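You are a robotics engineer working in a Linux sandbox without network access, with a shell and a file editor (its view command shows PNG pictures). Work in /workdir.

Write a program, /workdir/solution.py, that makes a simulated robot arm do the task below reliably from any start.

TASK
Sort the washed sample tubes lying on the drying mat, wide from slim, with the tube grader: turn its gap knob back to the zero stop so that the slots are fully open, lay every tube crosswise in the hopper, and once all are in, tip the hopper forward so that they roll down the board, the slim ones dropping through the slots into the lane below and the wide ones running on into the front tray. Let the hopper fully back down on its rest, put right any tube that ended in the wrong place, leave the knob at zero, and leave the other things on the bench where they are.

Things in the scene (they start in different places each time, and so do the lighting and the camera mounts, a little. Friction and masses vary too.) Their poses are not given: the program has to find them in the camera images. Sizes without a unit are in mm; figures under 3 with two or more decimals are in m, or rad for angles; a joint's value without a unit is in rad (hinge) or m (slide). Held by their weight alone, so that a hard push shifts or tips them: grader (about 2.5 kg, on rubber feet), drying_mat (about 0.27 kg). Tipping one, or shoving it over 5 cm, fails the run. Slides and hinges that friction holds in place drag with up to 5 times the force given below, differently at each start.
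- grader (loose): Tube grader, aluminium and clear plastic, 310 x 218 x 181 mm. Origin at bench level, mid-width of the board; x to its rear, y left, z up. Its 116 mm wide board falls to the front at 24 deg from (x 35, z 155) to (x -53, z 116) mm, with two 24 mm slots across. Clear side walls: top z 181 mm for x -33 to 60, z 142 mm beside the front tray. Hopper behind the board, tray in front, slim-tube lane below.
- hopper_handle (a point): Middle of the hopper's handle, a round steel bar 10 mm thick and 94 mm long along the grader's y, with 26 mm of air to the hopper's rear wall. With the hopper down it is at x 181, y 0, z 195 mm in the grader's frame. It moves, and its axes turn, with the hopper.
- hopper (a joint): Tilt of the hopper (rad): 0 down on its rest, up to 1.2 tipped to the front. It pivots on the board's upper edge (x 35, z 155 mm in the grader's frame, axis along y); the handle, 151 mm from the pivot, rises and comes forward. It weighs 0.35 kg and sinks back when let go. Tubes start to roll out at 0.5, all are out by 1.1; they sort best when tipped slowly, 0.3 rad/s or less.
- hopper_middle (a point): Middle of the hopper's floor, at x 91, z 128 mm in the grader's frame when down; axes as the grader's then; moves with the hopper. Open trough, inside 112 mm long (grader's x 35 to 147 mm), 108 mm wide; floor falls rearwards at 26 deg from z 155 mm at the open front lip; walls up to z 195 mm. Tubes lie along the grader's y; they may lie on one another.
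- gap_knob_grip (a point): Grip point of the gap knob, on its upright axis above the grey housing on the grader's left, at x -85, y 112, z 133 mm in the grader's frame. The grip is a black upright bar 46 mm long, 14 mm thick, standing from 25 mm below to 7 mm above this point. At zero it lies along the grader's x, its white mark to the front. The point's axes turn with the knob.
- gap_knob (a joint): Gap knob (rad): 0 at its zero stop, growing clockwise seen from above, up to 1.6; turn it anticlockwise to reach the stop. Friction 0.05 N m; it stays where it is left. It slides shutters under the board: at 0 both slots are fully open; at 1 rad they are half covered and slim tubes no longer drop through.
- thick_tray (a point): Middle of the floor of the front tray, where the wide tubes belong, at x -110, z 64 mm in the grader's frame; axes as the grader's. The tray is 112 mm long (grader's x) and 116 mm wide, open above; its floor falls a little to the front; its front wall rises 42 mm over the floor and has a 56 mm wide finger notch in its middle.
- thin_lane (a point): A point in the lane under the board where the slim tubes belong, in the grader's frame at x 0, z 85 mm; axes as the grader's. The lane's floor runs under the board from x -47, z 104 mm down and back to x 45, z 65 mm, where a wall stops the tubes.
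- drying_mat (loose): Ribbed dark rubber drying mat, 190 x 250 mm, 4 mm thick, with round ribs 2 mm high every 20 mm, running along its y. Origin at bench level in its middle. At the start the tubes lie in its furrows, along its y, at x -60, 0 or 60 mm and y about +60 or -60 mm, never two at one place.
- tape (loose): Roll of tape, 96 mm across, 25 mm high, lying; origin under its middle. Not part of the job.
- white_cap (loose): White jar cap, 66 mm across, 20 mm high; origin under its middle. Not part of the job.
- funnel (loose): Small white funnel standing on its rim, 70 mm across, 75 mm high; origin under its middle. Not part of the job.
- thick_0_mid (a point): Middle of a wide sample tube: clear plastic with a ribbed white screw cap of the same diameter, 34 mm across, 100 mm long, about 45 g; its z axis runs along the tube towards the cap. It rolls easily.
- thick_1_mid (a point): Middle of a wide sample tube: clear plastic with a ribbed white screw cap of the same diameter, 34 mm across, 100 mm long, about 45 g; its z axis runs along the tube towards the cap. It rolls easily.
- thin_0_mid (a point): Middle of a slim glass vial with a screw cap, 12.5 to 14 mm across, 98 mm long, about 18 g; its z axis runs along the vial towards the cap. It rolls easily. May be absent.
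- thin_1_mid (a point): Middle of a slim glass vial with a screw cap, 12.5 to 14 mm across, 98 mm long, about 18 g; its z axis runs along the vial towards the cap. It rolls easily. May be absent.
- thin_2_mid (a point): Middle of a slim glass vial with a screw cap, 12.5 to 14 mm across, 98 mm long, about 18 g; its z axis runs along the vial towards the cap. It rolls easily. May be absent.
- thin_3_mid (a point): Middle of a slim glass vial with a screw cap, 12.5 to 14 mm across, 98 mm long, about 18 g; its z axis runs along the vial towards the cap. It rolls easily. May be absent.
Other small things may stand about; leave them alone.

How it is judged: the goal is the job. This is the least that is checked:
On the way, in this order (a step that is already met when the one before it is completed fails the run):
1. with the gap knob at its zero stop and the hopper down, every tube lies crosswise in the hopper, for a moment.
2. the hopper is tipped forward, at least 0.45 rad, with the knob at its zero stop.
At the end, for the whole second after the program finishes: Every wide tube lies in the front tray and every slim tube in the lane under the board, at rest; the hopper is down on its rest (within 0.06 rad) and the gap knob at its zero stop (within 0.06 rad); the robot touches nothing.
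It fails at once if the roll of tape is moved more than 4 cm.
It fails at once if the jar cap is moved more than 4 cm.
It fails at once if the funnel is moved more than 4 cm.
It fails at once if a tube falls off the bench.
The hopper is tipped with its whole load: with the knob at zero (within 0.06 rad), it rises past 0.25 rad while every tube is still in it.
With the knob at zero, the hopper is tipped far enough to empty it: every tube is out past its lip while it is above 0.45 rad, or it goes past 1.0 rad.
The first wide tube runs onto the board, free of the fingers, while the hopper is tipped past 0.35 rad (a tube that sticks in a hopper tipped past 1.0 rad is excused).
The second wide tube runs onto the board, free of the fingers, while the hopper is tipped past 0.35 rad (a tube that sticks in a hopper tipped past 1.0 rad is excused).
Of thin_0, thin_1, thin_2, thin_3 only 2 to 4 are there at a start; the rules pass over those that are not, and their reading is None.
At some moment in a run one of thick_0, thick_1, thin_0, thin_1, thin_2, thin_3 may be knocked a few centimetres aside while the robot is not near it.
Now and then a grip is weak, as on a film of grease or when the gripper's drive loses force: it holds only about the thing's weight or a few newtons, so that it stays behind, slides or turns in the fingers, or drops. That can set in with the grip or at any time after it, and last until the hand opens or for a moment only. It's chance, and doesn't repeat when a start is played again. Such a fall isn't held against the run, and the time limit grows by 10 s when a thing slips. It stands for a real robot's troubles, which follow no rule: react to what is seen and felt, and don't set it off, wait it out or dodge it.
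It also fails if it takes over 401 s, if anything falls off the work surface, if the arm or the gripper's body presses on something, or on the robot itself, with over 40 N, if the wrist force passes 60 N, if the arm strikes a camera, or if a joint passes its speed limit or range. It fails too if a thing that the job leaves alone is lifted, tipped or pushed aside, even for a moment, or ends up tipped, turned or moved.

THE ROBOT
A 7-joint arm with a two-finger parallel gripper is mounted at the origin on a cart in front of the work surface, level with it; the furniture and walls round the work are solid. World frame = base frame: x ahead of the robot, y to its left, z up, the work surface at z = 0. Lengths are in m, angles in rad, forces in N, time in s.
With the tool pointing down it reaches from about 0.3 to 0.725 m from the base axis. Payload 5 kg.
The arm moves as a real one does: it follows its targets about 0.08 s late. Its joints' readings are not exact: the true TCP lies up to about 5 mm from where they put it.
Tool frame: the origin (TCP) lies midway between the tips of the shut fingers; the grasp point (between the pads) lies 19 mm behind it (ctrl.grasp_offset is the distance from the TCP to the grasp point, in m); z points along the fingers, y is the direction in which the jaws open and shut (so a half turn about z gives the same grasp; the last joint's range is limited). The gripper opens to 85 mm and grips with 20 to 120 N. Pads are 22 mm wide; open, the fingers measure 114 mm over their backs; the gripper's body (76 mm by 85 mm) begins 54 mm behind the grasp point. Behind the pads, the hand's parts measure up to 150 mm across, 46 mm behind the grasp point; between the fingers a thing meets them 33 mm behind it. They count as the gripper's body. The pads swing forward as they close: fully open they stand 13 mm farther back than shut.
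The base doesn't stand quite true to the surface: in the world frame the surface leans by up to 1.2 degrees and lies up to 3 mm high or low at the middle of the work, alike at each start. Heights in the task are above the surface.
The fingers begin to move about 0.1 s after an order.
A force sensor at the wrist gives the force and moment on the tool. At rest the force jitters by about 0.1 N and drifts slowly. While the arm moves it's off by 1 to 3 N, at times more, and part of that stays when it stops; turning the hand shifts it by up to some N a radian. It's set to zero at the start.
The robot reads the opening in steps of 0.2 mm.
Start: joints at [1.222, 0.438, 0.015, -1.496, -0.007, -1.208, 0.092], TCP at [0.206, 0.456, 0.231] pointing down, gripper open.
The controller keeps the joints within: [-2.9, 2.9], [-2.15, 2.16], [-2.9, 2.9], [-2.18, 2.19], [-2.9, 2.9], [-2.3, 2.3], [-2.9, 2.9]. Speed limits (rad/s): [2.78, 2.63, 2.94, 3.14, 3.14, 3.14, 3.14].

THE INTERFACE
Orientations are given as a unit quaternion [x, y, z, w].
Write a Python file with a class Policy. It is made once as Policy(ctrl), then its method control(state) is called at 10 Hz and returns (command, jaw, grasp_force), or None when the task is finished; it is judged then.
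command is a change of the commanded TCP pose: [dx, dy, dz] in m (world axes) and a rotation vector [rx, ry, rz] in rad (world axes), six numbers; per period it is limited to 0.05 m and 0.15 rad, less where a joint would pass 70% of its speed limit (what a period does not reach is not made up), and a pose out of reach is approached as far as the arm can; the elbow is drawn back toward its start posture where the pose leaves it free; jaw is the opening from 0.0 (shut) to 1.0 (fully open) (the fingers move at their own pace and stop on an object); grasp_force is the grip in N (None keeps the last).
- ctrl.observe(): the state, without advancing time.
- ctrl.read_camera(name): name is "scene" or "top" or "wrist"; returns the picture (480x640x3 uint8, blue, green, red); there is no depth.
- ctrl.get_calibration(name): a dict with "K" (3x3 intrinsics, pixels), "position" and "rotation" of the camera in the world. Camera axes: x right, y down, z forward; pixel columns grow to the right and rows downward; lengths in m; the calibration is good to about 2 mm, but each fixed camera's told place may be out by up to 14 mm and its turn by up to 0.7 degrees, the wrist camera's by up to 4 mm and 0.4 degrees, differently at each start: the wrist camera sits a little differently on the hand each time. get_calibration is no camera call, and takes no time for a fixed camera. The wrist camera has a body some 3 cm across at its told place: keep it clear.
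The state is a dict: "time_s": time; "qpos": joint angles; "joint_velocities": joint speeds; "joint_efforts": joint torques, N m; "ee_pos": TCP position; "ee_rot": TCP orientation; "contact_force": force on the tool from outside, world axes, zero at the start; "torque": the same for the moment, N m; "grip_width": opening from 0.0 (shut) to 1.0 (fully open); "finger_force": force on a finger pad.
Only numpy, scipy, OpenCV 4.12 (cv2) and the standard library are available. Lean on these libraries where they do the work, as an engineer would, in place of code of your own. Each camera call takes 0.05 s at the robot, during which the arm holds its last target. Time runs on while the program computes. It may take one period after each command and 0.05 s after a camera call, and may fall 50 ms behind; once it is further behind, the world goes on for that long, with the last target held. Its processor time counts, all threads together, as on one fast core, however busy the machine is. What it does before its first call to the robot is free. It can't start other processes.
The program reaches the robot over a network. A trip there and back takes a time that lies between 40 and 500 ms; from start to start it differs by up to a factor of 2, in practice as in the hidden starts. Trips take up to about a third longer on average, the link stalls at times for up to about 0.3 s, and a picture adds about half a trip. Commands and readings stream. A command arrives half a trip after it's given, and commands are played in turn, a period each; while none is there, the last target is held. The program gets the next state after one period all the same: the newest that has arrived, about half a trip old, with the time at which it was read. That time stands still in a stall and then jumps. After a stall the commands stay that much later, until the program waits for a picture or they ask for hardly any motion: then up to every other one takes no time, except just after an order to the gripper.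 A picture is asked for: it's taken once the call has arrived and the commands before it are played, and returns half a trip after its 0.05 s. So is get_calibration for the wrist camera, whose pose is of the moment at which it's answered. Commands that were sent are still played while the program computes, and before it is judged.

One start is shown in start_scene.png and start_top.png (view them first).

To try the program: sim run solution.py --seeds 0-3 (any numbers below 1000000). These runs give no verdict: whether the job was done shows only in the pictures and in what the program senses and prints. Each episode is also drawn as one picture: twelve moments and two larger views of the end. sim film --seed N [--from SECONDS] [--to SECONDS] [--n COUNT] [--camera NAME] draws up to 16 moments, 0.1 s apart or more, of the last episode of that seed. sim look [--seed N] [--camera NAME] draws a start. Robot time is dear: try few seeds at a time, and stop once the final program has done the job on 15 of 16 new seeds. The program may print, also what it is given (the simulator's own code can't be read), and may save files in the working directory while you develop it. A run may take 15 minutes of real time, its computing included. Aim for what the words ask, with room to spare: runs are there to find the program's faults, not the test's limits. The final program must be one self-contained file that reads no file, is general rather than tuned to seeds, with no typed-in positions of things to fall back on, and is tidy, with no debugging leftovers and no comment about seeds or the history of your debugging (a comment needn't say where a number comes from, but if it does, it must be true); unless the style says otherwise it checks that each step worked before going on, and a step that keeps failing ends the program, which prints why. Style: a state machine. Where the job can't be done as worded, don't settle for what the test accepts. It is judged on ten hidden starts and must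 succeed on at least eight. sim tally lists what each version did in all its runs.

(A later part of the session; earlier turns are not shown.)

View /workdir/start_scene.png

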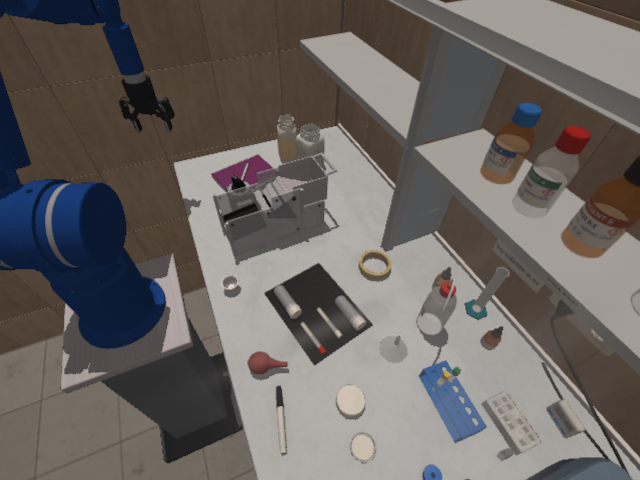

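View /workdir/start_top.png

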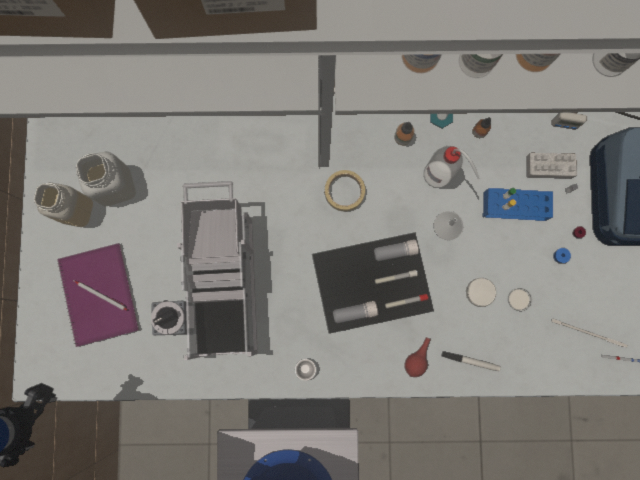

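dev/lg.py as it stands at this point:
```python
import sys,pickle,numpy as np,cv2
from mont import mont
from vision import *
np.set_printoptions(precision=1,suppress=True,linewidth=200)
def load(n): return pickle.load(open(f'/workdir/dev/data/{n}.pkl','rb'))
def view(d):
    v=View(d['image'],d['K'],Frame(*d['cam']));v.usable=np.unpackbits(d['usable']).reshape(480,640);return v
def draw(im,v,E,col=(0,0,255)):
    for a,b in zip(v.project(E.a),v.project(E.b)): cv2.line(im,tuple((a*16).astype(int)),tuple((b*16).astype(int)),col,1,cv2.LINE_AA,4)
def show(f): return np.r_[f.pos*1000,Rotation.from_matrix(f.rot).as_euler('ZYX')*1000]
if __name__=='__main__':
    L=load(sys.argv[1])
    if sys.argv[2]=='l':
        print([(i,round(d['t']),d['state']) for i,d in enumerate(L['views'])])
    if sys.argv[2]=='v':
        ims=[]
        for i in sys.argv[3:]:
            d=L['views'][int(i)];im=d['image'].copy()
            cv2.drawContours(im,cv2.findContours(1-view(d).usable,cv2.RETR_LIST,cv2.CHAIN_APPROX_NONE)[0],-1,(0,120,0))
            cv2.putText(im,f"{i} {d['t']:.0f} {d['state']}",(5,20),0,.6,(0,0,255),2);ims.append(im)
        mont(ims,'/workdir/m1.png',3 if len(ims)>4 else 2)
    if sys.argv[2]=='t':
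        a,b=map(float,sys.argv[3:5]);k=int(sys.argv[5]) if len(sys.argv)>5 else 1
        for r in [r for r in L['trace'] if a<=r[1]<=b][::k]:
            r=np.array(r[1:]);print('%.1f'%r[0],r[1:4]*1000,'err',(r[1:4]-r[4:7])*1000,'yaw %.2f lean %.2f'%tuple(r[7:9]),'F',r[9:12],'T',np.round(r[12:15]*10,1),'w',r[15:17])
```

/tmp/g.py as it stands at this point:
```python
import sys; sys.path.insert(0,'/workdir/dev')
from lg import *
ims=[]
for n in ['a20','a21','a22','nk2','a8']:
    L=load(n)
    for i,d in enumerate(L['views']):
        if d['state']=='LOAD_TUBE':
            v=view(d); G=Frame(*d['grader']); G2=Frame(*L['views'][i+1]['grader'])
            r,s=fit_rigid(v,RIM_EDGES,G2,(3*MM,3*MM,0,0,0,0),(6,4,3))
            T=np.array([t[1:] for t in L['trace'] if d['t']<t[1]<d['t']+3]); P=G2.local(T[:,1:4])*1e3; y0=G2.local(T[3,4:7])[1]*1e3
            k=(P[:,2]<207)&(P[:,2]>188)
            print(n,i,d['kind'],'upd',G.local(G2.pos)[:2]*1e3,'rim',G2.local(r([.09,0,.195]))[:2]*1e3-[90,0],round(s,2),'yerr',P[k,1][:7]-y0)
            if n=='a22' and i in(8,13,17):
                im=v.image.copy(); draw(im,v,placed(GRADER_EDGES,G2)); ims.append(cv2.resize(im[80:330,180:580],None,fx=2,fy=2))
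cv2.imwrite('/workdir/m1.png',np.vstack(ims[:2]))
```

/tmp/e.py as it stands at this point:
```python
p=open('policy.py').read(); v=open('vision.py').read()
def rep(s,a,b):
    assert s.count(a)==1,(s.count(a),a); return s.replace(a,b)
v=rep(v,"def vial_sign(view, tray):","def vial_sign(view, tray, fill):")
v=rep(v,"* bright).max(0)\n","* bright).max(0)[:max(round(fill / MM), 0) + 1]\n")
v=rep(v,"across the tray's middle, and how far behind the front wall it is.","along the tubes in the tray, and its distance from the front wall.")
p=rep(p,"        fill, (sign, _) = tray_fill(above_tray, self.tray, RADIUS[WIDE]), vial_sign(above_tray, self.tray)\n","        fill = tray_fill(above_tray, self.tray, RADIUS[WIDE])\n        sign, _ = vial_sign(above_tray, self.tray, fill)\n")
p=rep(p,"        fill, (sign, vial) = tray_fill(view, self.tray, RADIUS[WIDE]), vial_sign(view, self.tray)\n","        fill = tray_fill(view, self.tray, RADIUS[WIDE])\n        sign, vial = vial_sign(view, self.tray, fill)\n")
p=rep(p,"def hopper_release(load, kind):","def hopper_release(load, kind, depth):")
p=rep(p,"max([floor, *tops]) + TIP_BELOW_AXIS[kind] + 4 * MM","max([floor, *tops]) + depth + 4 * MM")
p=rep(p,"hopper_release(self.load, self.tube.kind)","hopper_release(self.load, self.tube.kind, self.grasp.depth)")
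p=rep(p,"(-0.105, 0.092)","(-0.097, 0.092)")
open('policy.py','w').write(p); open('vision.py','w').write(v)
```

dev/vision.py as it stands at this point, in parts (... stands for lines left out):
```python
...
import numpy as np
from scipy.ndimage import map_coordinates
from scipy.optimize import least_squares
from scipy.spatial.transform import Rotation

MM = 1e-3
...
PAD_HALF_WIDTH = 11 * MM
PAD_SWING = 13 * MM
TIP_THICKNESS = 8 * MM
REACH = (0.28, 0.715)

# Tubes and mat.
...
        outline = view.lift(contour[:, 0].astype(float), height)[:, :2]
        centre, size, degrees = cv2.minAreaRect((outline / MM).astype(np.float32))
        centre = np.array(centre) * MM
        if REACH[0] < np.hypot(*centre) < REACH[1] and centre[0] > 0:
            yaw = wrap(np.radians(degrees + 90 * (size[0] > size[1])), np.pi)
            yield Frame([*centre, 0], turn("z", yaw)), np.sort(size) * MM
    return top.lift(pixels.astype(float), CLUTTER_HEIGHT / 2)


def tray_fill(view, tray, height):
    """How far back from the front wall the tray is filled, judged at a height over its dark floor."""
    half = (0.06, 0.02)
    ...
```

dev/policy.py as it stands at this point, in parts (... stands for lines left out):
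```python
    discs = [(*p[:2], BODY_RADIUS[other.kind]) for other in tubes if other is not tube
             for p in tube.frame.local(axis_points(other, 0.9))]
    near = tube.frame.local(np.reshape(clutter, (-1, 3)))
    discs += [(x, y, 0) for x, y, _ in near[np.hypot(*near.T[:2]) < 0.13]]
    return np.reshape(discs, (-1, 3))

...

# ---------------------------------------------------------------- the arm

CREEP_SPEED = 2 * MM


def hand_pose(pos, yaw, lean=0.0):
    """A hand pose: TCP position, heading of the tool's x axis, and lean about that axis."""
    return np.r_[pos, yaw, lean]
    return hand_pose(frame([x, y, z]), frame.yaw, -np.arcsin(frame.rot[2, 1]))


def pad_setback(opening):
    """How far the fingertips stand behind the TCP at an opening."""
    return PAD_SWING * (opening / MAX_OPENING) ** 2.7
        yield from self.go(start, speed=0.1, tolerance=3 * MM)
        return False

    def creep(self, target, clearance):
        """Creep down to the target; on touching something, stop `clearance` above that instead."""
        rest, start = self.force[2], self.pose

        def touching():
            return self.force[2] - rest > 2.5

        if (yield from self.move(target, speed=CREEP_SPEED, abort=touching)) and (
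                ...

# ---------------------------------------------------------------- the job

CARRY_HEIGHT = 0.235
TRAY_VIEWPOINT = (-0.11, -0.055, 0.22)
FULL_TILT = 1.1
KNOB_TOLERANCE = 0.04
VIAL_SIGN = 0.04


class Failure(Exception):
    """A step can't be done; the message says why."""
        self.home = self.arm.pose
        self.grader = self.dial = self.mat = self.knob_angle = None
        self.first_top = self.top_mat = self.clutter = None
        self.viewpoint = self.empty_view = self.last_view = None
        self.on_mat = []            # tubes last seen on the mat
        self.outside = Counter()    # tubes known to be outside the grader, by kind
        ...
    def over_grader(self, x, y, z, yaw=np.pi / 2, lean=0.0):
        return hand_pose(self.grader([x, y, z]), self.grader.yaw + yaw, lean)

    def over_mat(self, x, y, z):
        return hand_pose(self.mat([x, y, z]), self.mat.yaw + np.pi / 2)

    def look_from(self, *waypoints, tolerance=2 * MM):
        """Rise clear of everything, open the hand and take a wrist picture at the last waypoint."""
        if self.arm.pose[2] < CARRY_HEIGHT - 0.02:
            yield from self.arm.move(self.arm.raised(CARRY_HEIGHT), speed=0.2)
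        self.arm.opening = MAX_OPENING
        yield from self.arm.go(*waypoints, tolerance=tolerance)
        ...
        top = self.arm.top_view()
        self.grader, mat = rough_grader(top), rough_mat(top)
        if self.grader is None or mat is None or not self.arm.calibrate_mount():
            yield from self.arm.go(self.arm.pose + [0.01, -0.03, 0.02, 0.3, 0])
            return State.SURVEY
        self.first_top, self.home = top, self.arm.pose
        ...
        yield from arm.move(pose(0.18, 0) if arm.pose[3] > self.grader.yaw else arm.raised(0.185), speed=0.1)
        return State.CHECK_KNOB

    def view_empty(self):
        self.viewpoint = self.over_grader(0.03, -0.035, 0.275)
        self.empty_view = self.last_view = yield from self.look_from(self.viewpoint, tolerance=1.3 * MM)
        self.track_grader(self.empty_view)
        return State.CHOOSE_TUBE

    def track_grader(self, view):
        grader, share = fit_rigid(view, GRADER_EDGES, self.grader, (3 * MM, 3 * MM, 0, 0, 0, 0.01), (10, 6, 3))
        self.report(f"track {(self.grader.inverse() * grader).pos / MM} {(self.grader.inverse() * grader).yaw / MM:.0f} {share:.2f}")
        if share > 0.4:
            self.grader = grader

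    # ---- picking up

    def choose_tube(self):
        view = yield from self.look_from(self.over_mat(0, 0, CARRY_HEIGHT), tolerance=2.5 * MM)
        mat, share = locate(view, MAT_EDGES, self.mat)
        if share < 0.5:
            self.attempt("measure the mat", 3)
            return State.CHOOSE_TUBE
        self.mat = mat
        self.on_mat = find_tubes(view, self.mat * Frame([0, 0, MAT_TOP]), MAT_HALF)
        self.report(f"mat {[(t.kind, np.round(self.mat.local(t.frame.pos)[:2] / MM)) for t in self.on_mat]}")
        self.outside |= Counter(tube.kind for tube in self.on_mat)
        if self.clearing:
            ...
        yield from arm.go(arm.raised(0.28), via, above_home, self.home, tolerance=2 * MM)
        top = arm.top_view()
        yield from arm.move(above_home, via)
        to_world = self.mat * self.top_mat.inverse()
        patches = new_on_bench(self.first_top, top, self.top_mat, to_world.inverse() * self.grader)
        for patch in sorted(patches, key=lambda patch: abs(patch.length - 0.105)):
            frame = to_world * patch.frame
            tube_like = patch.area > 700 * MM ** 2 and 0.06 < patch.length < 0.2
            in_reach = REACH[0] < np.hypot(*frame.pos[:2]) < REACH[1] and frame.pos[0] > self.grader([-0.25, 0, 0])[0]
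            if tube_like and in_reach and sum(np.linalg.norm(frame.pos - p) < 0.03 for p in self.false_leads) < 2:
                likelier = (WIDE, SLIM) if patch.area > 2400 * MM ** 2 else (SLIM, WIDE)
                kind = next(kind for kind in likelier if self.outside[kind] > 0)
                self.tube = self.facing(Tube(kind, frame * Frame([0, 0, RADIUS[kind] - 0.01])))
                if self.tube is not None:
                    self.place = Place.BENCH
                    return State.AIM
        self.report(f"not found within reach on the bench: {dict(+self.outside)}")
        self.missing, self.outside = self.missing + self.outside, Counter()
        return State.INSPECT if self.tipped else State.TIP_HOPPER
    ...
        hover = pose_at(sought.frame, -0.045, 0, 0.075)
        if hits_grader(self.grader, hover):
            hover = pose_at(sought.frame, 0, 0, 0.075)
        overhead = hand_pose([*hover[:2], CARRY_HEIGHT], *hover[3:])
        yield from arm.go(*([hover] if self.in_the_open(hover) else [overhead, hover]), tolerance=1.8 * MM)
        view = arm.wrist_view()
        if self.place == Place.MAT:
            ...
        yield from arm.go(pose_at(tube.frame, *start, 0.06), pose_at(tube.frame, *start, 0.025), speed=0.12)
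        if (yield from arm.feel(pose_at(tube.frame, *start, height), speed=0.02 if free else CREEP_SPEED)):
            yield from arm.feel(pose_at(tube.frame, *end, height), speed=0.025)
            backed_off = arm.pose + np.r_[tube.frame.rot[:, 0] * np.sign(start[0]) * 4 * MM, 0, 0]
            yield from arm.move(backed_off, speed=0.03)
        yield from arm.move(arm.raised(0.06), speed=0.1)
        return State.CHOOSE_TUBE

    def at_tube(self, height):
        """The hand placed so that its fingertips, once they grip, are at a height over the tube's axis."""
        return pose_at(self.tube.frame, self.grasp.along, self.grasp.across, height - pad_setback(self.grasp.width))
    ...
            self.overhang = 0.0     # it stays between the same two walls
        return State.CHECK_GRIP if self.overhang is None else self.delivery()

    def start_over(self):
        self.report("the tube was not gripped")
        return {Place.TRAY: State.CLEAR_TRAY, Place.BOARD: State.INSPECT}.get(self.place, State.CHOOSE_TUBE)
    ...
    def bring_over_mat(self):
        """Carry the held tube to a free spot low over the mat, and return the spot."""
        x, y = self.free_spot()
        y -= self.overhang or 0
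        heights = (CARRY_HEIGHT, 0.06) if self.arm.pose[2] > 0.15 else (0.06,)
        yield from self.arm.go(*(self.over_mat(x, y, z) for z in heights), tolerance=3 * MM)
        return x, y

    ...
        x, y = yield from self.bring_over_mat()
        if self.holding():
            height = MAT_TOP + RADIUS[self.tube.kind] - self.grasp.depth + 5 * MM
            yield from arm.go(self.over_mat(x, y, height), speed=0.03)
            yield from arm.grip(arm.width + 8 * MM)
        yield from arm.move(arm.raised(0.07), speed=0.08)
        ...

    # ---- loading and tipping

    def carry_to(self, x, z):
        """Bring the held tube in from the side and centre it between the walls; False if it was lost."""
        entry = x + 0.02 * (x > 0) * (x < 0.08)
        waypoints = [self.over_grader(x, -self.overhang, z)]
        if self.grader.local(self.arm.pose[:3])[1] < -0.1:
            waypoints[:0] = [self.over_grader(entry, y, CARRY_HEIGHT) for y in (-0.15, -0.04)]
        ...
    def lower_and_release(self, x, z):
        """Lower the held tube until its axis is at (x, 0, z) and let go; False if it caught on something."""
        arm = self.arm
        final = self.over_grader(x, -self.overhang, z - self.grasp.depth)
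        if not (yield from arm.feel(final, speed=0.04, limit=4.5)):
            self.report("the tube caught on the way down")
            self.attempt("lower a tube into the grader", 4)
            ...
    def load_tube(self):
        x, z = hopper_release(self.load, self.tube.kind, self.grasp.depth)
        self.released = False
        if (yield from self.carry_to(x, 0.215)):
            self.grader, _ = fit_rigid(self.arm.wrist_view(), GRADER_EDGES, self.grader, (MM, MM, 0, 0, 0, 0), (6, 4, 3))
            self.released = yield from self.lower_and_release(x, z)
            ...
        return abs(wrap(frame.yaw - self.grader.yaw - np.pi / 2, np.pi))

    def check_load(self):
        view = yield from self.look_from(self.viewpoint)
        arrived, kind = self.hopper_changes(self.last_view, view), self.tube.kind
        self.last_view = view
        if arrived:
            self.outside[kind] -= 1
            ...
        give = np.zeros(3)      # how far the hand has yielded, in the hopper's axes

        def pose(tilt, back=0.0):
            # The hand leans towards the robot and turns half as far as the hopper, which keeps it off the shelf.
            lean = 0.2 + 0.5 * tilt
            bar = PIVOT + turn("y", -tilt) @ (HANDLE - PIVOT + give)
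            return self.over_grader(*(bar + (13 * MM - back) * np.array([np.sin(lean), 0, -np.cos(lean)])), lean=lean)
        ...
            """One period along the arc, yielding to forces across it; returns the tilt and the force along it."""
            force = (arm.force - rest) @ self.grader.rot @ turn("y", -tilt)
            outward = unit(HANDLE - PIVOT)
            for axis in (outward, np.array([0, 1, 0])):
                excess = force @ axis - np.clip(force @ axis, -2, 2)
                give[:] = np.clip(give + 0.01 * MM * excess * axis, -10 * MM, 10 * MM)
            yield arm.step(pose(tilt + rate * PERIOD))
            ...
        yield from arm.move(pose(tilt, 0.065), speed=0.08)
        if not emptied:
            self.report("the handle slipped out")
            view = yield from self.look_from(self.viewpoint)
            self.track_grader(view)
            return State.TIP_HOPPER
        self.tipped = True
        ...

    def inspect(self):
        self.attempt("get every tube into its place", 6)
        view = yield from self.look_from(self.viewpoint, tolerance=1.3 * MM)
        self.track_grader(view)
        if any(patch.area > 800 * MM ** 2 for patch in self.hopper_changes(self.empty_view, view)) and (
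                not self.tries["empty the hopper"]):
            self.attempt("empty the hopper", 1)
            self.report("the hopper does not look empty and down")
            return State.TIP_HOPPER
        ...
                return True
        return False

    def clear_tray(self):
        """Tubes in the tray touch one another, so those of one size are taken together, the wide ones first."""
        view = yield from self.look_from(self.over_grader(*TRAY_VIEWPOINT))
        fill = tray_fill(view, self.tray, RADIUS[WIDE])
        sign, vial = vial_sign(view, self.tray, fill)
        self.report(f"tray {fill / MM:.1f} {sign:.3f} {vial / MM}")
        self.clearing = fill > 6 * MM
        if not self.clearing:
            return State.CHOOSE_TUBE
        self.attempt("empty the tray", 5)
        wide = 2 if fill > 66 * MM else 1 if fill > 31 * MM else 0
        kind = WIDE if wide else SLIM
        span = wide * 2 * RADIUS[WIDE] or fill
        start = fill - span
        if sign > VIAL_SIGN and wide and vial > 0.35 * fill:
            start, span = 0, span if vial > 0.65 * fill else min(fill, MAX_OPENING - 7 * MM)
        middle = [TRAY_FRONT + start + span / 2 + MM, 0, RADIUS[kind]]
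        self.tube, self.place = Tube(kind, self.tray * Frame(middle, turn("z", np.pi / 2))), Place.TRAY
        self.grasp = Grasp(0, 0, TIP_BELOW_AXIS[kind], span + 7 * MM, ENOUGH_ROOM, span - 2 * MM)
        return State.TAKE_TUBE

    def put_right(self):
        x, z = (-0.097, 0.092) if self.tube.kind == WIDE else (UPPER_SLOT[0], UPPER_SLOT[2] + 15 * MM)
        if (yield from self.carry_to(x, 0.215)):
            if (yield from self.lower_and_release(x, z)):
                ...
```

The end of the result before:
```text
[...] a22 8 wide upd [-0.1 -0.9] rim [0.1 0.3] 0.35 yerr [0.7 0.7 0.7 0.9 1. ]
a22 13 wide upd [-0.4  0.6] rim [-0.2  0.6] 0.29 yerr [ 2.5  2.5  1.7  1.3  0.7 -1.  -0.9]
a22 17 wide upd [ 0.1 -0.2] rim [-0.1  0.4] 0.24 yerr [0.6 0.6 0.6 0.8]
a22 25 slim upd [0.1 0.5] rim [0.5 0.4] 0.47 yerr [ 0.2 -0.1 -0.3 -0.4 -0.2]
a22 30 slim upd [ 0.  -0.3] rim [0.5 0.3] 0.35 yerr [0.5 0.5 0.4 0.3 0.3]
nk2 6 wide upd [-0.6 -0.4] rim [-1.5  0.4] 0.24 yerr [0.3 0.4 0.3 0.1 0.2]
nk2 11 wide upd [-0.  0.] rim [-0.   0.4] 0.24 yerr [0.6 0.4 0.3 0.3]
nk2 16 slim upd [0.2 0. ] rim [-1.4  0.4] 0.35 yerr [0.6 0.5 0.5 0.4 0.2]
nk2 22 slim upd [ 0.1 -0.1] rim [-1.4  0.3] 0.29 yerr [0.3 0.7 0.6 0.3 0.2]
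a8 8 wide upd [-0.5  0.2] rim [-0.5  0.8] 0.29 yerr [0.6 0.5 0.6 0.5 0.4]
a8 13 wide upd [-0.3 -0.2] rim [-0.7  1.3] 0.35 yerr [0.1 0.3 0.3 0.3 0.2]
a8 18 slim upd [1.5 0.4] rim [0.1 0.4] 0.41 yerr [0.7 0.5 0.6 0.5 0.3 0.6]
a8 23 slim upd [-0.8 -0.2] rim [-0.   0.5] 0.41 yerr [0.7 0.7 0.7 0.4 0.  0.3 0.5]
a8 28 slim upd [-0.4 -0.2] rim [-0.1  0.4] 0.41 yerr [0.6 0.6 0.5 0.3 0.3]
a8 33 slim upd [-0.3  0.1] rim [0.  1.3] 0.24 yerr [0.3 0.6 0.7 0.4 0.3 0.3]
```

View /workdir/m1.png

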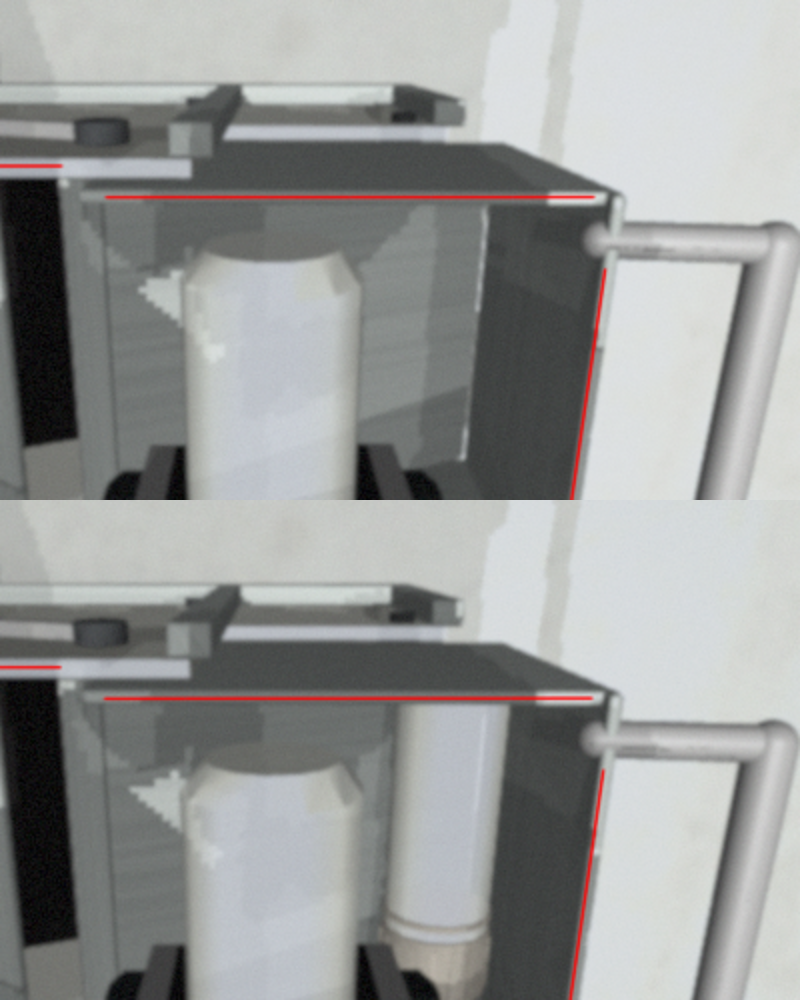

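```bash
cd /workdir/dev; cat > /tmp/g.py <<'E'
import sys,time; sys.path.insert(0,'/workdir/dev')
from lg import *
ims=[]
for n in ['a21','bench5','bench6']:
    L=load(n); tops=[d for d in L['views'] if d['cam'][0][2]>0.7 and abs(d['cam'][1][2,2])>.9]
    d=tops[-1]; f,t=view(tops[0]),view(d)
    mat=fit_rigid(f, MAT_EDGES, rough_mat(f), (3 * MM, 3 * MM, 0, 0, 0, 0.03), (4, 2))[0]
    W=Frame(*d['mat'])*mat.inverse(); G=Frame(*d['grader']); im=t.image.copy()
    for p in new_on_bench(f,t,mat,W.inverse()*G)[:4]:
        if p.area<7e-4: continue
        print(n,show(p.frame),p.length*1e3,p.area*1e6)
        for k in (WIDE,SLIM):
            t0=time.time(); h=max(p.length/2-.03,.02)
            c=sorted(tube_candidates(t,p.frame*Frame([0,0,-.01]),np.array([h,h]),k,ALL_YAWS,False),key=lambda c:-c[0])
            r=find_tubes(t,p.frame*Frame([0,0,-.01]),(h,h),[k],dark=False)
            print('   ',k,[(round(float(s),2),show(u.frame)[[0,1,3]]) for s,u in c[:3]],len(r),round(time.time()-t0,2))
            for u in r[:1]: draw(im,t,tube_sides(t,k,u.frame),(0,0,255) if k==WIDE else (255,0,0))
    ims.append(cv2.resize(im[130:400,200:520],None,fx=2,fy=2))
mont(ims,'/workdir/m1.png',3)
E
python3 /tmp/g.py; cat mont.py
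```

View /workdir/m1.png

```text
a21 [ 717.7 -165.9   10.  1589.7    0.     0. ] 163.1165771484375 13958.623684124555
    wide [(0.86, array([ 708.9, -207.9, 2724.2])), (0.81, array([ 724.2, -214.7, 2811.5])), (0.65, array([ 726.7, -212.4, 2898.7]))] 1 0.43
    slim [(0.86, array([ 724. , -196.6, 2811.5])), (0.86, array([ 719.5, -186.4, 2549.7])), (0.84, array([ 732. , -197.8, 2636.9]))] 3 0.4
bench5 [ 331.7 -142.8   10.  1485.4    0.     0. ] 109.92115020751955 5321.477149536134
    wide [(0.91, array([ 354.3, -148.8, 1485.4])), (0.87, array([  354.8,  -149.9, -1743.5])), (0.78, array([  356.1,  -148.3, -1830.8]))] 2 0.21
    slim [(0.62, array([ 341.4, -146.7, 1485.4])), (0.61, array([  306.2,  -149.5, -1743.5])), (0.6, array([  342.4,  -145.7, -1743.5]))] 2 0.17
bench5 [ 409.8 -251.1   10.  1399.     0.     0. ] 106.4567642211914 3412.918045418104
    wide [(1.0, array([ 410.1, -249.2, 1399. ])), (1.0, array([  410.3,  -249.2, -1829.9])), (0.99, array([ 412. , -248.3, 1486.2]))] 1 0.19
    slim [(0.87, array([  396.9,  -248.8, -1829.9])), (0.82, array([ 425.2, -255.9, 1399. ])), (0.82, array([ 397.1, -247.9, 1399. ]))] 2 0.19
bench5 [  81.7   89.4   10.  1007.2    0.     0. ] 113.05049896240236 3190.8067618448404
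    wide [] 0 0.19
    slim [(0.6, array([  89.7,   56.9, 2490.7])), (0.57, array([  72.7,   71.4, 2578. ]))] 1 0.16
bench5 [ 452.4  -36.8   10.  3028.8    0.     0. ] 101.22669219970703 1510.7034347260194
    wide [(0.58, array([ 446.7,  -52.8, -287.4])), (0.57, array([ 446.3,  -51.9, -200.1])), (0.56, array([ 444.9,  -53.2, -374.6]))] 1 0.16
    slim [(0.93, array([ 451.1,  -39.7, 3028.8])), (0.84, array([ 452.4,  -36.8, -200.1])), (0.83, array([ 449.4,  -37.7, 3116. ]))] 1 0.13
bench6 [ 377.5 -159.2   10.  1637.4    0.     0. ] 105.59512329101562 5096.121916871169
    wide [(0.57, array([  377.7,  -158.2, -1766. ]))] 1 0.18
    slim [(0.92, array([  355.1,  -164. , -1766. ])), (0.85, array([ 389.6, -160.4, 1637.4])), (0.83, array([  389.5,  -159.5, -1591.5]))] 2 0.16
bench6 [ 478.3 -209.3   10.  1522.9    0.     0. ] 107.27713012695312 3499.9804098787718
    wide [(1.0, array([ 479.4, -207.3, 1522.9])), (1.0, array([  478.6,  -207.3, -1706. ])), (0.93, array([ 479.3, -208.2, 1610.2]))] 1 0.19
    slim [(0.73, array([  466.2,  -209.6, -1706. ])), (0.63, array([ 466.4, -206.7, 1522.9])), (0.62, array([  466.2,  -208.6, -1793.2]))] 2 0.2
bench6 [494.6 -35.4  10.   32.7   0.    0. ] 100.41620635986328 1377.2768351683917
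    wide [] 0 0.15
    slim [(0.85, array([497.6, -35.3,  32.7])), (0.82, array([ 496.6,  -35.5, 3087. ])), (0.57, array([498.6, -34.9, 120. ]))] 1 0.13
bench6 [  40.7   65.3   10.  1598.5    0.     0. ] 53.26675796508789 1156.8445800068437
    wide [] 0 0.16
    slim [(0.65, array([  55.4,   74.4, 2296.6])), (0.64, array([  53.3,   71.4, 2383.9])), (0.64, array([  55.1,   56.1, 2209.3]))] 2 0.15
import sys,cv2,numpy as np
def mont(ims,out,cols=2):
    h=max(i.shape[0] for i in ims);w=max(i.shape[1] for i in ims)
    ims=[cv2.copyMakeBorder(i,0,h-i.shape[0],0,w-i.shape[1],0) for i in ims]
    while len(ims)%cols: ims.append(ims[0]*0)
    cv2.imwrite(out,np.vstack([np.hstack(ims[i:i+cols]) for i in range(0,len(ims),cols)]))
if __name__=='__main__': mont([cv2.imread(f) for f in sys.argv[3:]],sys.argv[1],int(sys.argv[2]))
```

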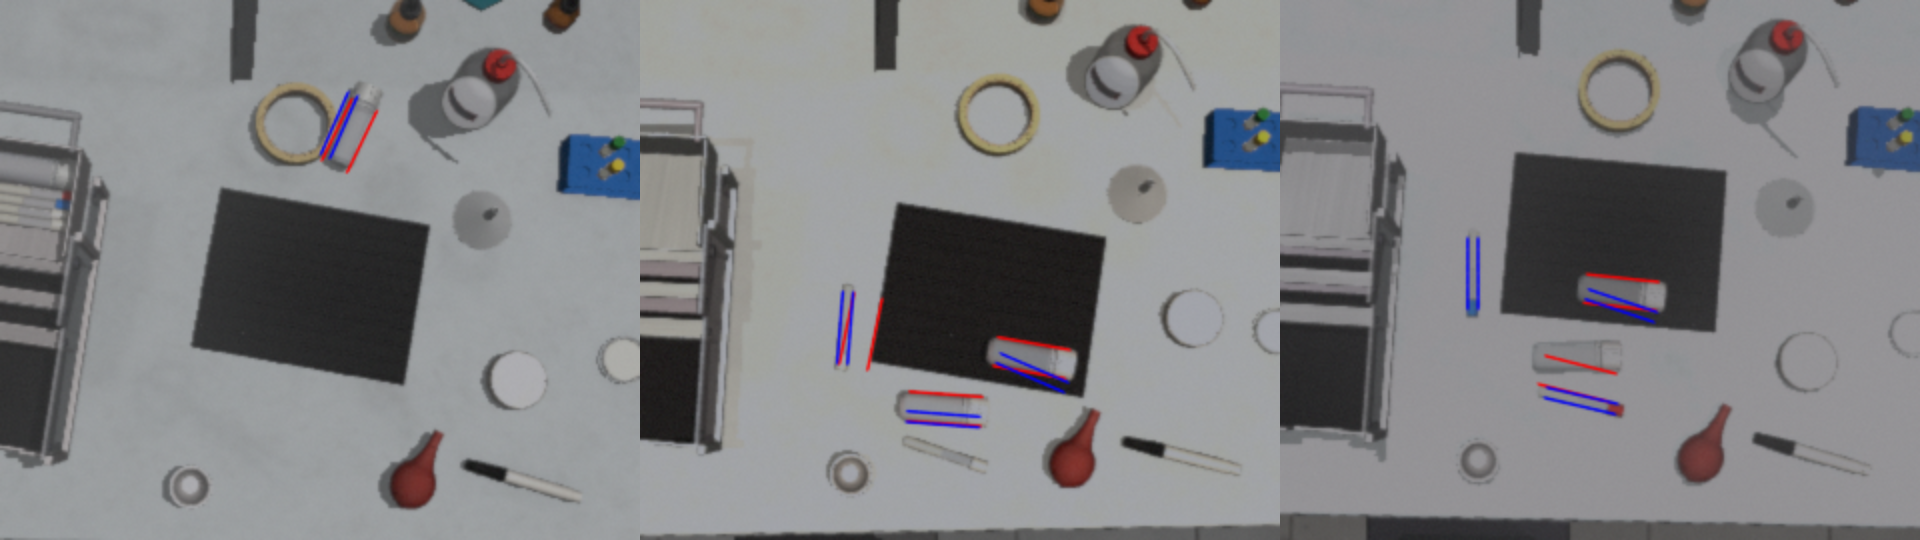

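```bash
cd /workdir/dev; cat > /tmp/e.py <<'E'
p=open('policy.py').read(); v=open('vision.py').read()
def rep(s,a,b):
    assert s.count(a)==1,(s.count(a),a); return s.replace(a,b)
def block(s,a,b,new):
    i=s.index(a); j=s.index(b,i); return s[:i]+new+s[j:]
v=rep(v,"REACH = (0.28, 0.715)","REACH = (0.28, 0.80)")
v=rep(v,"if REACH[0] < np.hypot(*centre) < REACH[1] and centre[0] > 0:","if REACH[0] < np.hypot(*centre) < UPRIGHT_REACH and centre[0] > 0:")
v=rep(v,"REACH = (0.28, 0.80)\n","REACH = (0.28, 0.80)\nUPRIGHT_REACH = 0.715\n")
p=block(p,"def hand_pose(","def pad_setback",'''def hand_pose(pos, yaw, lean=0.0, pitch=0.0):
    """A hand pose: TCP position, heading of the tool's x axis, lean about that axis, and its dip."""
    return np.r_[pos, yaw, lean, pitch]


def hand_rotation(pose):
    return Rotation.from_euler("ZYX", [pose[3], pose[5], np.pi - pose[4]])


def pose_at(frame, x, y, z):
    """The hand at a point of a frame, pointing down the frame's z with its own x along the frame's.

    Far out it leans back towards the base, for the reach and to keep the wrist off the shelf.
    """
    pos = frame([x, y, z])
    back = np.clip((np.hypot(*pos[:2]) - 0.68) / 0.33, 0, 0.35)
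    tilt = Rotation.from_rotvec(back * unit(np.cross(pos, [0, 0, 1])))
    yaw, pitch, roll = (tilt * Rotation.from_matrix(frame.rot)).as_euler("ZYX")
    return hand_pose(pos, yaw, -roll, pitch)


''')
p=rep(p,"[0.01, -0.03, 0.02, 0.3, 0]","[0.01, -0.03, 0.02, 0.3, 0, 0]")
p=rep(p,"4 * MM, 0, 0]\n            yield from arm.move(backed_off","4 * MM, 0, 0, 0]\n            yield from arm.move(backed_off")
p=rep(p,'''    def creep(self, target, clearance):''','''    def creep(self, target, clearance, limit=2.5):''')
p=rep(p,"self.force[2] - rest > 2.5","self.force[2] - rest > limit")
# grader tracking
p=block(p,"    def view_empty(self):","    # ---- picking up",'''    def view_empty(self):
        self.viewpoint = self.over_grader(0.03, -0.035, 0.275)
        self.empty_view = self.last_view = yield from self.look_from(self.viewpoint, tolerance=1.3 * MM)
        self.grader = self.viewed_grader = self.track_grader(self.empty_view)
        return State.CHOOSE_TUBE

    def track_grader(self, view):
        grader, share = fit_rigid(view, GRADER_EDGES, self.grader, (3 * MM, 3 * MM, 0, 0, 0, 0.01), (10, 6, 3))
        self.report(f"track {(self.grader.inverse() * grader).pos / MM} {(self.grader.inverse() * grader).yaw / MM:.0f} {share:.2f}")
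        return grader if share > 0.4 else self.grader

    def follow_grader(self):
        """A picture from the viewpoint, which is moved along with the grader if that has shifted."""
        view = yield from self.look_from(self.viewpoint, tolerance=1.3 * MM)
        self.grader = self.track_grader(view)
        shift = self.grader * self.viewed_grader.inverse()
        moved = hand_pose(shift(self.viewpoint[:3]), self.viewpoint[3] + shift.yaw)
        if np.linalg.norm(moved[:3] - self.viewpoint[:3]) < 1.5 * MM:
            return view
        self.viewpoint, self.viewed_grader = moved, self.grader
        return (yield from self.look_from(moved, tolerance=1.3 * MM))

''')
p=rep(p,"self.viewpoint = self.empty_view = self.last_view = None","self.viewpoint = self.viewed_grader = self.empty_view = self.last_view = None")
p=rep(p,'''            view = yield from self.look_from(self.viewpoint)
            self.track_grader(view)
''','''            yield from self.follow_grader()
''')
p=rep(p,'''        view = yield from self.look_from(self.viewpoint, tolerance=1.3 * MM)
        self.track_grader(view)
        if any(''','''        view = yield from self.follow_grader()
        if any(''')
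# tipping
p=rep(p,'''            # The hand leans towards the robot and turns half as far as the hopper, which keeps it off the shelf.
            lean = 0.2 + 0.5 * tilt''','''            # The hand leans off the shelf, but turns far less than the hopper so as not to straighten the wrist.
            lean = 0.2 + 0.22 * tilt''')
p=rep(p,'''            for axis in (outward, np.array([0, 1, 0])):
                excess = force @ axis - np.clip(force @ axis, -2, 2)''','''            # Pressing towards the pivot is allowed, as it holds the grader down; pulling would lift it.
            for axis, allowed in ((outward, (0, 4)), (np.array([0, 1, 0]), (-2, 2))):
                excess = force @ axis - np.clip(force @ axis, *allowed)''')
# bench search
p=block(p,"        to_world = self.mat * self.top_mat.inverse()","        self.report(f\"not found within",'''        to_world = self.mat * self.top_mat.inverse()
        patches = new_on_bench(self.first_top, top, self.top_mat, to_world.inverse() * self.grader)
        for patch in sorted(patches, key=lambda patch: abs(patch.length - 0.105)):
            if patch.area < 700 * MM ** 2 or not 0.06 < patch.length < 0.25:
                continue
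            kind, frame = stray_tube(top, patch, +self.outside)
            frame = to_world * frame
            in_reach = REACH[0] < np.hypot(*frame.pos[:2]) < REACH[1] and frame.pos[0] > self.grader([-0.25, 0, 0])[0]
            self.tube, self.place = self.facing(Tube(kind, frame)), Place.BENCH
            if in_reach and self.tube and sum(np.linalg.norm(frame.pos - p) < 0.03 for p in self.false_leads) < 2:
                self.clutter = self.top_mat.local(moved_outlines(self.first_top, top, self.top_mat))
                return State.AIM
''')
v=rep(v,'''def tray_fill(''','''def moved_outlines(first, top, mat):
    """Outlines in a later top picture of the things that were there in the first, even if nudged since."""
    outlines = clutter_outlines(top, mat)
    return outlines[KDTree(clutter_outlines(first, mat)).query(outlines)[0] < 15 * MM]


def stray_tube(top, patch, kinds):
    """The tube, of one of these kinds, that a new patch on the bench stands for."""
    kind = next(kind for kind in ((WIDE, SLIM) if patch.area > 2400 * MM ** 2 else (SLIM, WIDE)) if kind in kinds)
    ground = patch.frame * Frame([0, 0, -patch.frame.pos[2]])
    if patch.area > 6000 * MM ** 2 or patch.length > 0.135:
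        # The patch also takes in something that the tube has nudged.
        for tube in find_tubes(top, ground, [patch.length / 2 - 0.02] * 2, [kind], dark=False):
            return tube
    return Tube(kind, ground * Frame([0, 0, RADIUS[kind]]))


def tray_fill(''')
v=rep(v,"from scipy.spatial.transform","from scipy.spatial import KDTree\nfrom scipy.spatial.transform")
p=rep(p,'''    discs += [(x, y, 0) for x, y, _ in near[np.hypot(*near.T[:2]) < 0.13]]''','''    own = (np.abs(near[:, :2]) < [HALF_LENGTH[tube.kind] + 4 * MM, RADIUS[tube.kind] + 4 * MM]).all(1)
    discs += [(x, y, 0) for x, y, _ in near[~own & (np.hypot(*near.T[:2]) < 0.13)]]''')
p=rep(p,'''        overhead = hand_pose([*hover[:2], CARRY_HEIGHT], *hover[3:])
        yield from arm.go(*([hover] if self.in_the_open(hover) else [overhead, hover]), tolerance=1.8 * MM)''','''        yield from arm.go(*([] if self.in_the_open(hover) else [overhead(hover)]), hover, tolerance=1.8 * MM)''')
p=rep(p,'''def pad_setback(opening):''','''def overhead(pose):
    """The pose at carrying height over another, drawn back from under the shelf."""
    return np.r_[min(pose[0], SHELF_CLEAR), pose[1], CARRY_HEIGHT, pose[3:]]


def pad_setback(opening):''')
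p=rep(p,"CREEP_SPEED = 2 * MM\n","CREEP_SPEED = 2 * MM\nCARRY_HEIGHT = 0.235\nSHELF_CLEAR = 0.63\n")
p=rep(p,"\n\nCARRY_HEIGHT = 0.235\nTRAY_VIEW","\n\nTRAY_VIEW")
p=rep(p,'''        if self.arm.pose[2] < CARRY_HEIGHT - 0.02:
            yield from self.arm.move(self.arm.raised(CARRY_HEIGHT), speed=0.2)''','''        if self.arm.pose[2] < CARRY_HEIGHT - 0.02:
            yield from self.arm.move(overhead(self.arm.pose), speed=0.2)''')
p=rep(p,'''    def over_mat(self, x, y, z):
        return hand_pose(self.mat([x, y, z]), self.mat.yaw + np.pi / 2)''','''    def over_mat(self, x, y, z, pitch=0.0):
        return hand_pose(self.mat([x, y, z]), self.mat.yaw + np.pi / 2, 0, pitch)''')
p=block(p,"    def at_tube(self, height):","    def start_over",'''    def at_tube(self, height, aside=0.0):
        """The hand placed so that its fingertips, once they grip, are at a height over the tube's axis."""
        grasp = self.grasp
        return pose_at(self.tube.frame, grasp.along, grasp.across + aside, height - pad_setback(grasp.width))

    def part_tubes(self):
        """In the tray, work the rear finger in behind the front tube, pushing the others up the slope."""
        arm = self.arm
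        if self.tube.kind == WIDE:
            yield from arm.go(self.at_tube(0.035, 5 * MM), self.at_tube(0.016, 5 * MM), speed=0.04)
            yield from arm.creep(self.at_tube(0.012, 5 * MM), 1.5 * MM)
            yield from arm.creep(self.at_tube(0.002), 1.5 * MM, limit=6)
        else:
            # A wide tube overhangs the vial: come down on the vial ahead of it, then push it back.
            yield from arm.go(self.at_tube(0.045, 17 * MM), self.at_tube(0.02, 17 * MM), speed=0.04)
            yield from arm.creep(self.at_tube(0.002, 17 * MM), 1.5 * MM)
            back = self.tube.frame.rot[:, 1] * -17 * MM
            yield from arm.feel(arm.pose + np.r_[back, 0, 0, 0], speed=0.006, limit=10)

    def close_on_tube(self):
        """Lower the open fingers round the tube and close them; False if they didn't get down or hold nothing."""
        arm, grasp, kind = self.arm, self.grasp, self.tube.kind
        crowded = grasp.room < ENOUGH_ROOM
        routine = self.place == Place.MAT or (self.place, kind) == (Place.BENCH, WIDE)
        if crowded and self.place == Place.TRAY:
            yield from self.part_tubes()
        else:
            yield from arm.go(self.at_tube(0.035 if crowded else RADIUS[kind] + 10 * MM), speed=0.12)
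        if routine and not crowded and self.tries["pick up a tube"] <= 2:
            if not (yield from arm.feel(self.at_tube(-grasp.depth), speed=0.03 if grasp.room > 3.5 * MM else 0.008)):
                return False
            yield from arm.grip(0, 40)
            return self.holding()
        # A fingertip may meet something hard, so the depth is found by touch.
        if not crowded:
            yield from arm.go(self.at_tube(RADIUS[kind] + 3 * MM), speed=0.03)
        swing = pad_setback(grasp.opening) - pad_setback(grasp.width)
        yield from arm.creep(self.at_tube(-8 * MM if kind == WIDE else -12 * MM), 1.5 * MM + swing)
        self.grasp = grasp._replace(depth=-self.tube.frame.local(arm.pose[:3])[2] - pad_setback(grasp.width))
        if self.grasp.depth < 0:
            return False    # closing on the tube's shoulders would wedge the hand upwards
        yield from arm.grip(0, 20)
        return self.holding()

    def take_tube(self):
        arm, (kind, frame) = self.arm, self.tube
        in_grader = self.place in (Place.TRAY, Place.BOARD)
        arm.opening = self.grasp.opening
        if in_grader:
            yield from arm.move(overhead(self.at_tube(0.07)), self.at_tube(0.07), speed=0.15)
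        if not (yield from self.close_on_tube()):
            yield from arm.grip(self.grasp.opening)
            yield from arm.move(self.at_tube(0.06), speed=0.08)
            return self.start_over()
        self.overhang = self.see_overhang(10 * MM) if self.place == Place.MAT else None
        yield from arm.move(self.at_tube(0.045), speed=0.03 if in_grader else 0.1)
        if not self.in_the_open(arm.pose):
            yield from arm.move(self.at_tube(0.1), overhead(self.at_tube(0.1)), speed=0.2)
        if not self.holding():
            return self.start_over()
        if in_grader:
            self.outside[kind] = self.outside[kind] + 1 if self.tipped else max(self.outside[kind], 1)
        if abs(arm.pose[5]) > 0.05 or (self.place == Place.TRAY and kind == WIDE and self.tipped):
            return State.PUT_ON_MAT
        if in_grader and self.tipped and self.skew(frame) < 0.05:
            self.overhang = 0.0     # it stays between the same two walls
        return State.CHECK_GRIP if self.overhang is None else self.delivery()

''')
p=rep(p,'''        y -= self.overhang or 0
        heights = (CARRY_HEIGHT, 0.06) if self.arm.pose[2] > 0.15 else (0.06,)
        yield from self.arm.go(*(self.over_mat(x, y, z) for z in heights), tolerance=3 * MM)''','''        y -= -self.grasp.along if self.overhang is None else self.overhang
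        heights = (CARRY_HEIGHT, 0.06) if self.arm.pose[2] > 0.15 else (0.06,)
        yield from self.arm.go(*(self.over_mat(x, y, z, self.arm.pose[5]) for z in heights), tolerance=3 * MM)''')
p=rep(p,"self.over_mat(x, y, height), speed=0.03)","self.over_mat(x, y, height, arm.pose[5]), speed=0.03)")
# rim entry
p=rep(p,"    def carry_to(self, x, z):","    def carry_to(self, x):")
p=rep(p,"[self.over_grader(x, -self.overhang, z)]","[self.over_grader(x, -self.overhang - RIM_OFFSET, 0.222)]")
p=p.replace("self.carry_to(x, 0.215)","self.carry_to(x)")
p=rep(p,'''        final = self.over_grader(x, -self.overhang, z - self.grasp.depth)
''','''        y = -self.overhang - RIM_OFFSET
        # The hand strays sideways as its joints start to move, so they start slowly, above the rim.
        yield from arm.move(self.over_grader(x, y, 0.212), speed=0.015)
        final = self.over_grader(x, y, z - self.grasp.depth)
''')
p=rep(p,"VIAL_SIGN = 0.04\n","VIAL_SIGN = 0.04\nRIM_OFFSET = 0.7 * MM       # on its way down the hand keeps about this far to the left of its target\n")
p=block(p,"    def clear_tray(self):","    def put_right",'''    def clear_tray(self):
        """Take tubes out from the front, one finger in the notch, until the wrong ones are gone."""
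        view = yield from self.look_from(self.over_grader(*TRAY_VIEWPOINT))
        fill = tray_fill(view, self.tray, RADIUS[WIDE])
        sign, vial = vial_sign(view, self.tray, fill)
        self.report(f"tray {fill / MM:.1f} {sign:.3f} {vial / MM}")
        only_wide = abs(wrap(fill, 2 * RADIUS[WIDE])) < 4 * MM and sign < VIAL_SIGN
        self.clearing = fill > 6 * MM and not (self.tipped and only_wide)
        if not self.clearing:
            return State.CHOOSE_TUBE
        self.attempt("take a tube out of the tray", 6)
        kind = SLIM if fill < 30 * MM or (sign > VIAL_SIGN and vial < 22 * MM) else WIDE
        x = TRAY_FRONT + RADIUS[kind] + (1, 2.5, -0.5)[(self.tries["take a tube out of the tray"] - 1) % 3] * MM
        z = RADIUS[kind] + TRAY_MIDDLE[2] - self.mat.local(self.tray.pos)[2]    # the mat gives the bench's plane
        self.tube, self.place = Tube(kind, self.tray * Frame([x, 0, z], turn("z", np.pi / 2))), Place.TRAY
        room = ENOUGH_ROOM if fill < 2 * RADIUS[kind] + 6 * MM else 0
        opening = gripped_width(kind) + (6 if kind == WIDE else 9) * MM
        self.grasp = Grasp(0, 0, TIP_BELOW_AXIS[kind], opening, room, gripped_width(kind))
        return State.TAKE_TUBE

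''')
open('policy.py','w').write(p); open('vision.py','w').write(v)
E
python3 /tmp/e.py
cat > trayrun.py <<'E'
_P2=Policy
class Policy(_P2):
    script=None
    def choose_tube(self):
        if self.script is None: self.script=[SLIM,WIDE,WIDE,'check',SLIM,'check']; self.tipped=True; self.plant=False
        r=yield from super().choose_tube()
        if self.clearing or not self.script: return r
        if self.script[0]=='check':
            self.script.pop(0); self.plant=False; self.tries.clear(); self.tries['empty the hopper']=1; return State.INSPECT
        self.plant=True
        self.tube=[t for t in self.on_mat if t.kind==self.script[0]][0]
        return r
    def put_right(self):
        if not self.plant: return (yield from super().put_right())
        yield from self.carry_to(-0.097); yield from self.lower_and_release(-0.097 if len(self.script)>2 else -0.08, 0.092)
        self.outside[self.script.pop(0)]-=1; self.plant=False
        return State.CHOOSE_TUBE
E
cat vision.py policy.py tail.py > run.py; cat run.py trayrun.py > run2.py; python3 -m pyflakes run.py 2>&1 | head; cd ..; (sim run dev/run2.py --seeds 22 > /tmp/o2.txt 2>&1 &) ; sim run dev/run.py --seeds 21,23 | grep -v -e ' aim ' -e overhang; while pgrep -f "sim run" >/dev/null; do sleep 5; done; grep -v -e ' aim ' -e overhang /tmp/o2.txt
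```

```text
seed 21: ran (224.36 s, 5.82 s of it while the program computed)
  peaks (forces smoothed over 0.04 s; joint_speed as a share of its limit): {'wrist_N': 21.65, 'joint_speed': 0.38}
  printed:
       0.2 s  2 wide and 4 slim tubes
      11.5 s  knob at 0.62 rad
      11.5 s  TURN_KNOB
    log 550dbb34
      24.1 s  knob at 0.02 rad
      29.1 s  track [-0.34  0.52  0.  ] 5 0.71
      32.2 s  mat [('slim', array([-0., 57.])), ('slim', array([ 61., -66.])), ('slim', array([-61., -65.])), ('slim', array([-62.,  63.])), ('wide', array([61., 59.])), ('wide', array([  0., -61.]))]
      53.4 s  tray fill -1 hopper [(3602, 100, 0.01)]
      56.7 s  mat [('slim', array([-0., 57.])), ('slim', array([ 63., -65.])), ('slim', array([-61., -65.])), ('slim', array([-61.,  63.]))]
      77.7 s  tray fill -2 hopper [(1340, 98, 0.01)]
      80.9 s  mat [('slim', array([ 63., -65.])), ('slim', array([-61., -66.])), ('slim', array([-61.,  63.]))]
     101.9 s  tray fill -2 hopper [(1252, 98, 0.04)]
     105.3 s  mat [('slim', array([-61., -66.])), ('slim', array([-62.,  62.]))]
     126.8 s  tray fill -1 hopper [(666, 58, 0.01), (508, 33, 0.89)]
     130.0 s  mat [('slim', array([-62.,  63.]))]
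     150.9 s  tray fill -1 hopper [(518, 46, 0.0), (258, 34, 0.3), (87, 19, 1.34)]
     154.2 s  mat []
     154.2 s  SEARCH_BENCH
     167.9 s  SLIDE_TUBE
     167.9 s  slide [69.  0.  8.  0.] True
     183.0 s  mat []
     183.0 s  SEARCH_BENCH
     191.7 s  not found within reach on the bench: {'wide': 1}
     191.7 s  TIP_HOPPER
     214.4 s  give [ 4.38 -0.27  1.2 ] tilt 0.019
     215.5 s  INSPECT
     218.1 s  track [ 8.78 -2.86  0.  ] 10 0.69
     220.0 s  tray fill 22 hopper [(86, 20, 0.01), (17, 5, 1.57), (14, 4, 1.57)]
     222.7 s  tray 32.0 0.007
     222.7 s  giving up in INSPECT: the rest are sorted, but these tubes were never found: {'wide': 1}
    log 550dbb34
seed 23: ran (153.96 s, 4.31 s of it while the program computed)
  peaks (forces smoothed over 0.04 s; joint_speed as a share of its limit): {'wrist_N': 17.75, 'joint_speed': 0.38}
  printed:
       0.1 s  2 wide and 2 slim tubes
      10.5 s  knob at 0.91 rad
      10.5 s  TURN_KNOB
    log fdb5c995
      23.1 s  knob at -0.00 rad
      27.7 s  track [-0.08  1.1  -0.  ] 2 0.67
      30.6 s  mat [('slim', array([ 61., -59.])), ('slim', array([-60., -64.])), ('wide', array([-0., 62.])), ('wide', array([60., 54.]))]
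      50.0 s  tray fill -1 hopper [(3260, 104, 0.0), (19, 5, 0.01)]
      53.0 s  mat [('slim', array([-60., -64.])), ('wide', array([60., 53.])), ('slim', array([  22., -111.]))]
      72.8 s  tray fill -2 hopper [(3455, 109, 0.02), (128, 31, 0.01), (40, 7, 1.57)]
      75.7 s  mat [('slim', array([-60., -64.])), ('slim', array([  22., -111.]))]
      95.6 s  tray fill -2 hopper [(1839, 106, 0.04), (516, 95, 0.0), (60, 10, 1.57)]
      98.5 s  mat [('slim', array([  22., -111.]))]
     118.1 s  tray fill -3 hopper [(1240, 105, 0.02)]
     121.0 s  mat []
     121.0 s  TIP_HOPPER
     144.6 s  give [-0.59  0.18 -0.16] tilt 0.019
     145.7 s  INSPECT
     148.0 s  track [1.81 1.99 0.  ] 5 0.65
     150.1 s  tray fill 59 hopper []
     152.4 s  tray 67.0 0.008
     152.4 s  done: the tubes are sorted
    log fdb5c995
seed 21 drawn, picture: /workdir/pics/film_25_21.png
seed 23 drawn, picture: /workdir/pics/film_25_23.png
2 run
seed 22: stopped at 240.68 s: the force at the wrist passed 60 N (240.68 s, 3.17 s of it while the program computed)
  peaks (forces smoothed over 0.04 s; joint_speed as a share of its limit): {'wrist_N': 61.98, 'joint_speed': 0.52}
  printed:
       0.2 s  2 wide and 2 slim tubes
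      11.1 s  knob at 1.07 rad
      11.1 s  TURN_KNOB
    log b5048e25
      23.9 s  knob at 0.02 rad
      28.5 s  track [ 0.63  1.25 -0.  ] -1 0.69
      31.5 s  mat [('slim', array([61., 59.])), ('slim', array([  1., -65.])), ('wide', array([-60.,  60.])), ('wide', array([-61., -64.]))]
      40.3 s  PUT_RIGHT
      54.4 s  mat [('slim', array([  1., -65.])), ('wide', array([-60.,  60.])), ('wide', array([-61., -64.]))]
      64.0 s  PUT_RIGHT
      77.6 s  mat [('slim', array([  1., -66.])), ('wide', array([-61., -64.]))]
      87.6 s  PUT_RIGHT
     101.7 s  mat [('slim', array([  1., -65.]))]
     101.7 s  INSPECT
     105.3 s  track [0.06 0.22 0.  ] 0 0.60
     105.3 s  tray fill 66 hopper [(114, 27, 0.18)]
     107.8 s  tray 75.0 0.063
     107.8 s  the tray does not hold just the wide tubes
     107.8 s  CLEAR_TRAY
     109.3 s  tray 75.0 0.063 0.0
     128.9 s  the tube was not gripped
     128.9 s  CLEAR_TRAY
     132.9 s  tray 75.0 0.069 0.0
     150.8 s  the tube was not gripped
     150.8 s  CLEAR_TRAY
     154.8 s  tray 75.0 0.069 0.0
     175.1 s  the tube was not gripped
     175.1 s  CLEAR_TRAY
     179.1 s  tray 75.0 0.066 0.0
     198.5 s  the tube was not gripped
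     198.5 s  CLEAR_TRAY
     202.0 s  tray 76.0 0.065 0.0
     221.5 s  the tube was not gripped
     221.5 s  CLEAR_TRAY
     225.4 s  tray 79.0 0.072 5.0
```

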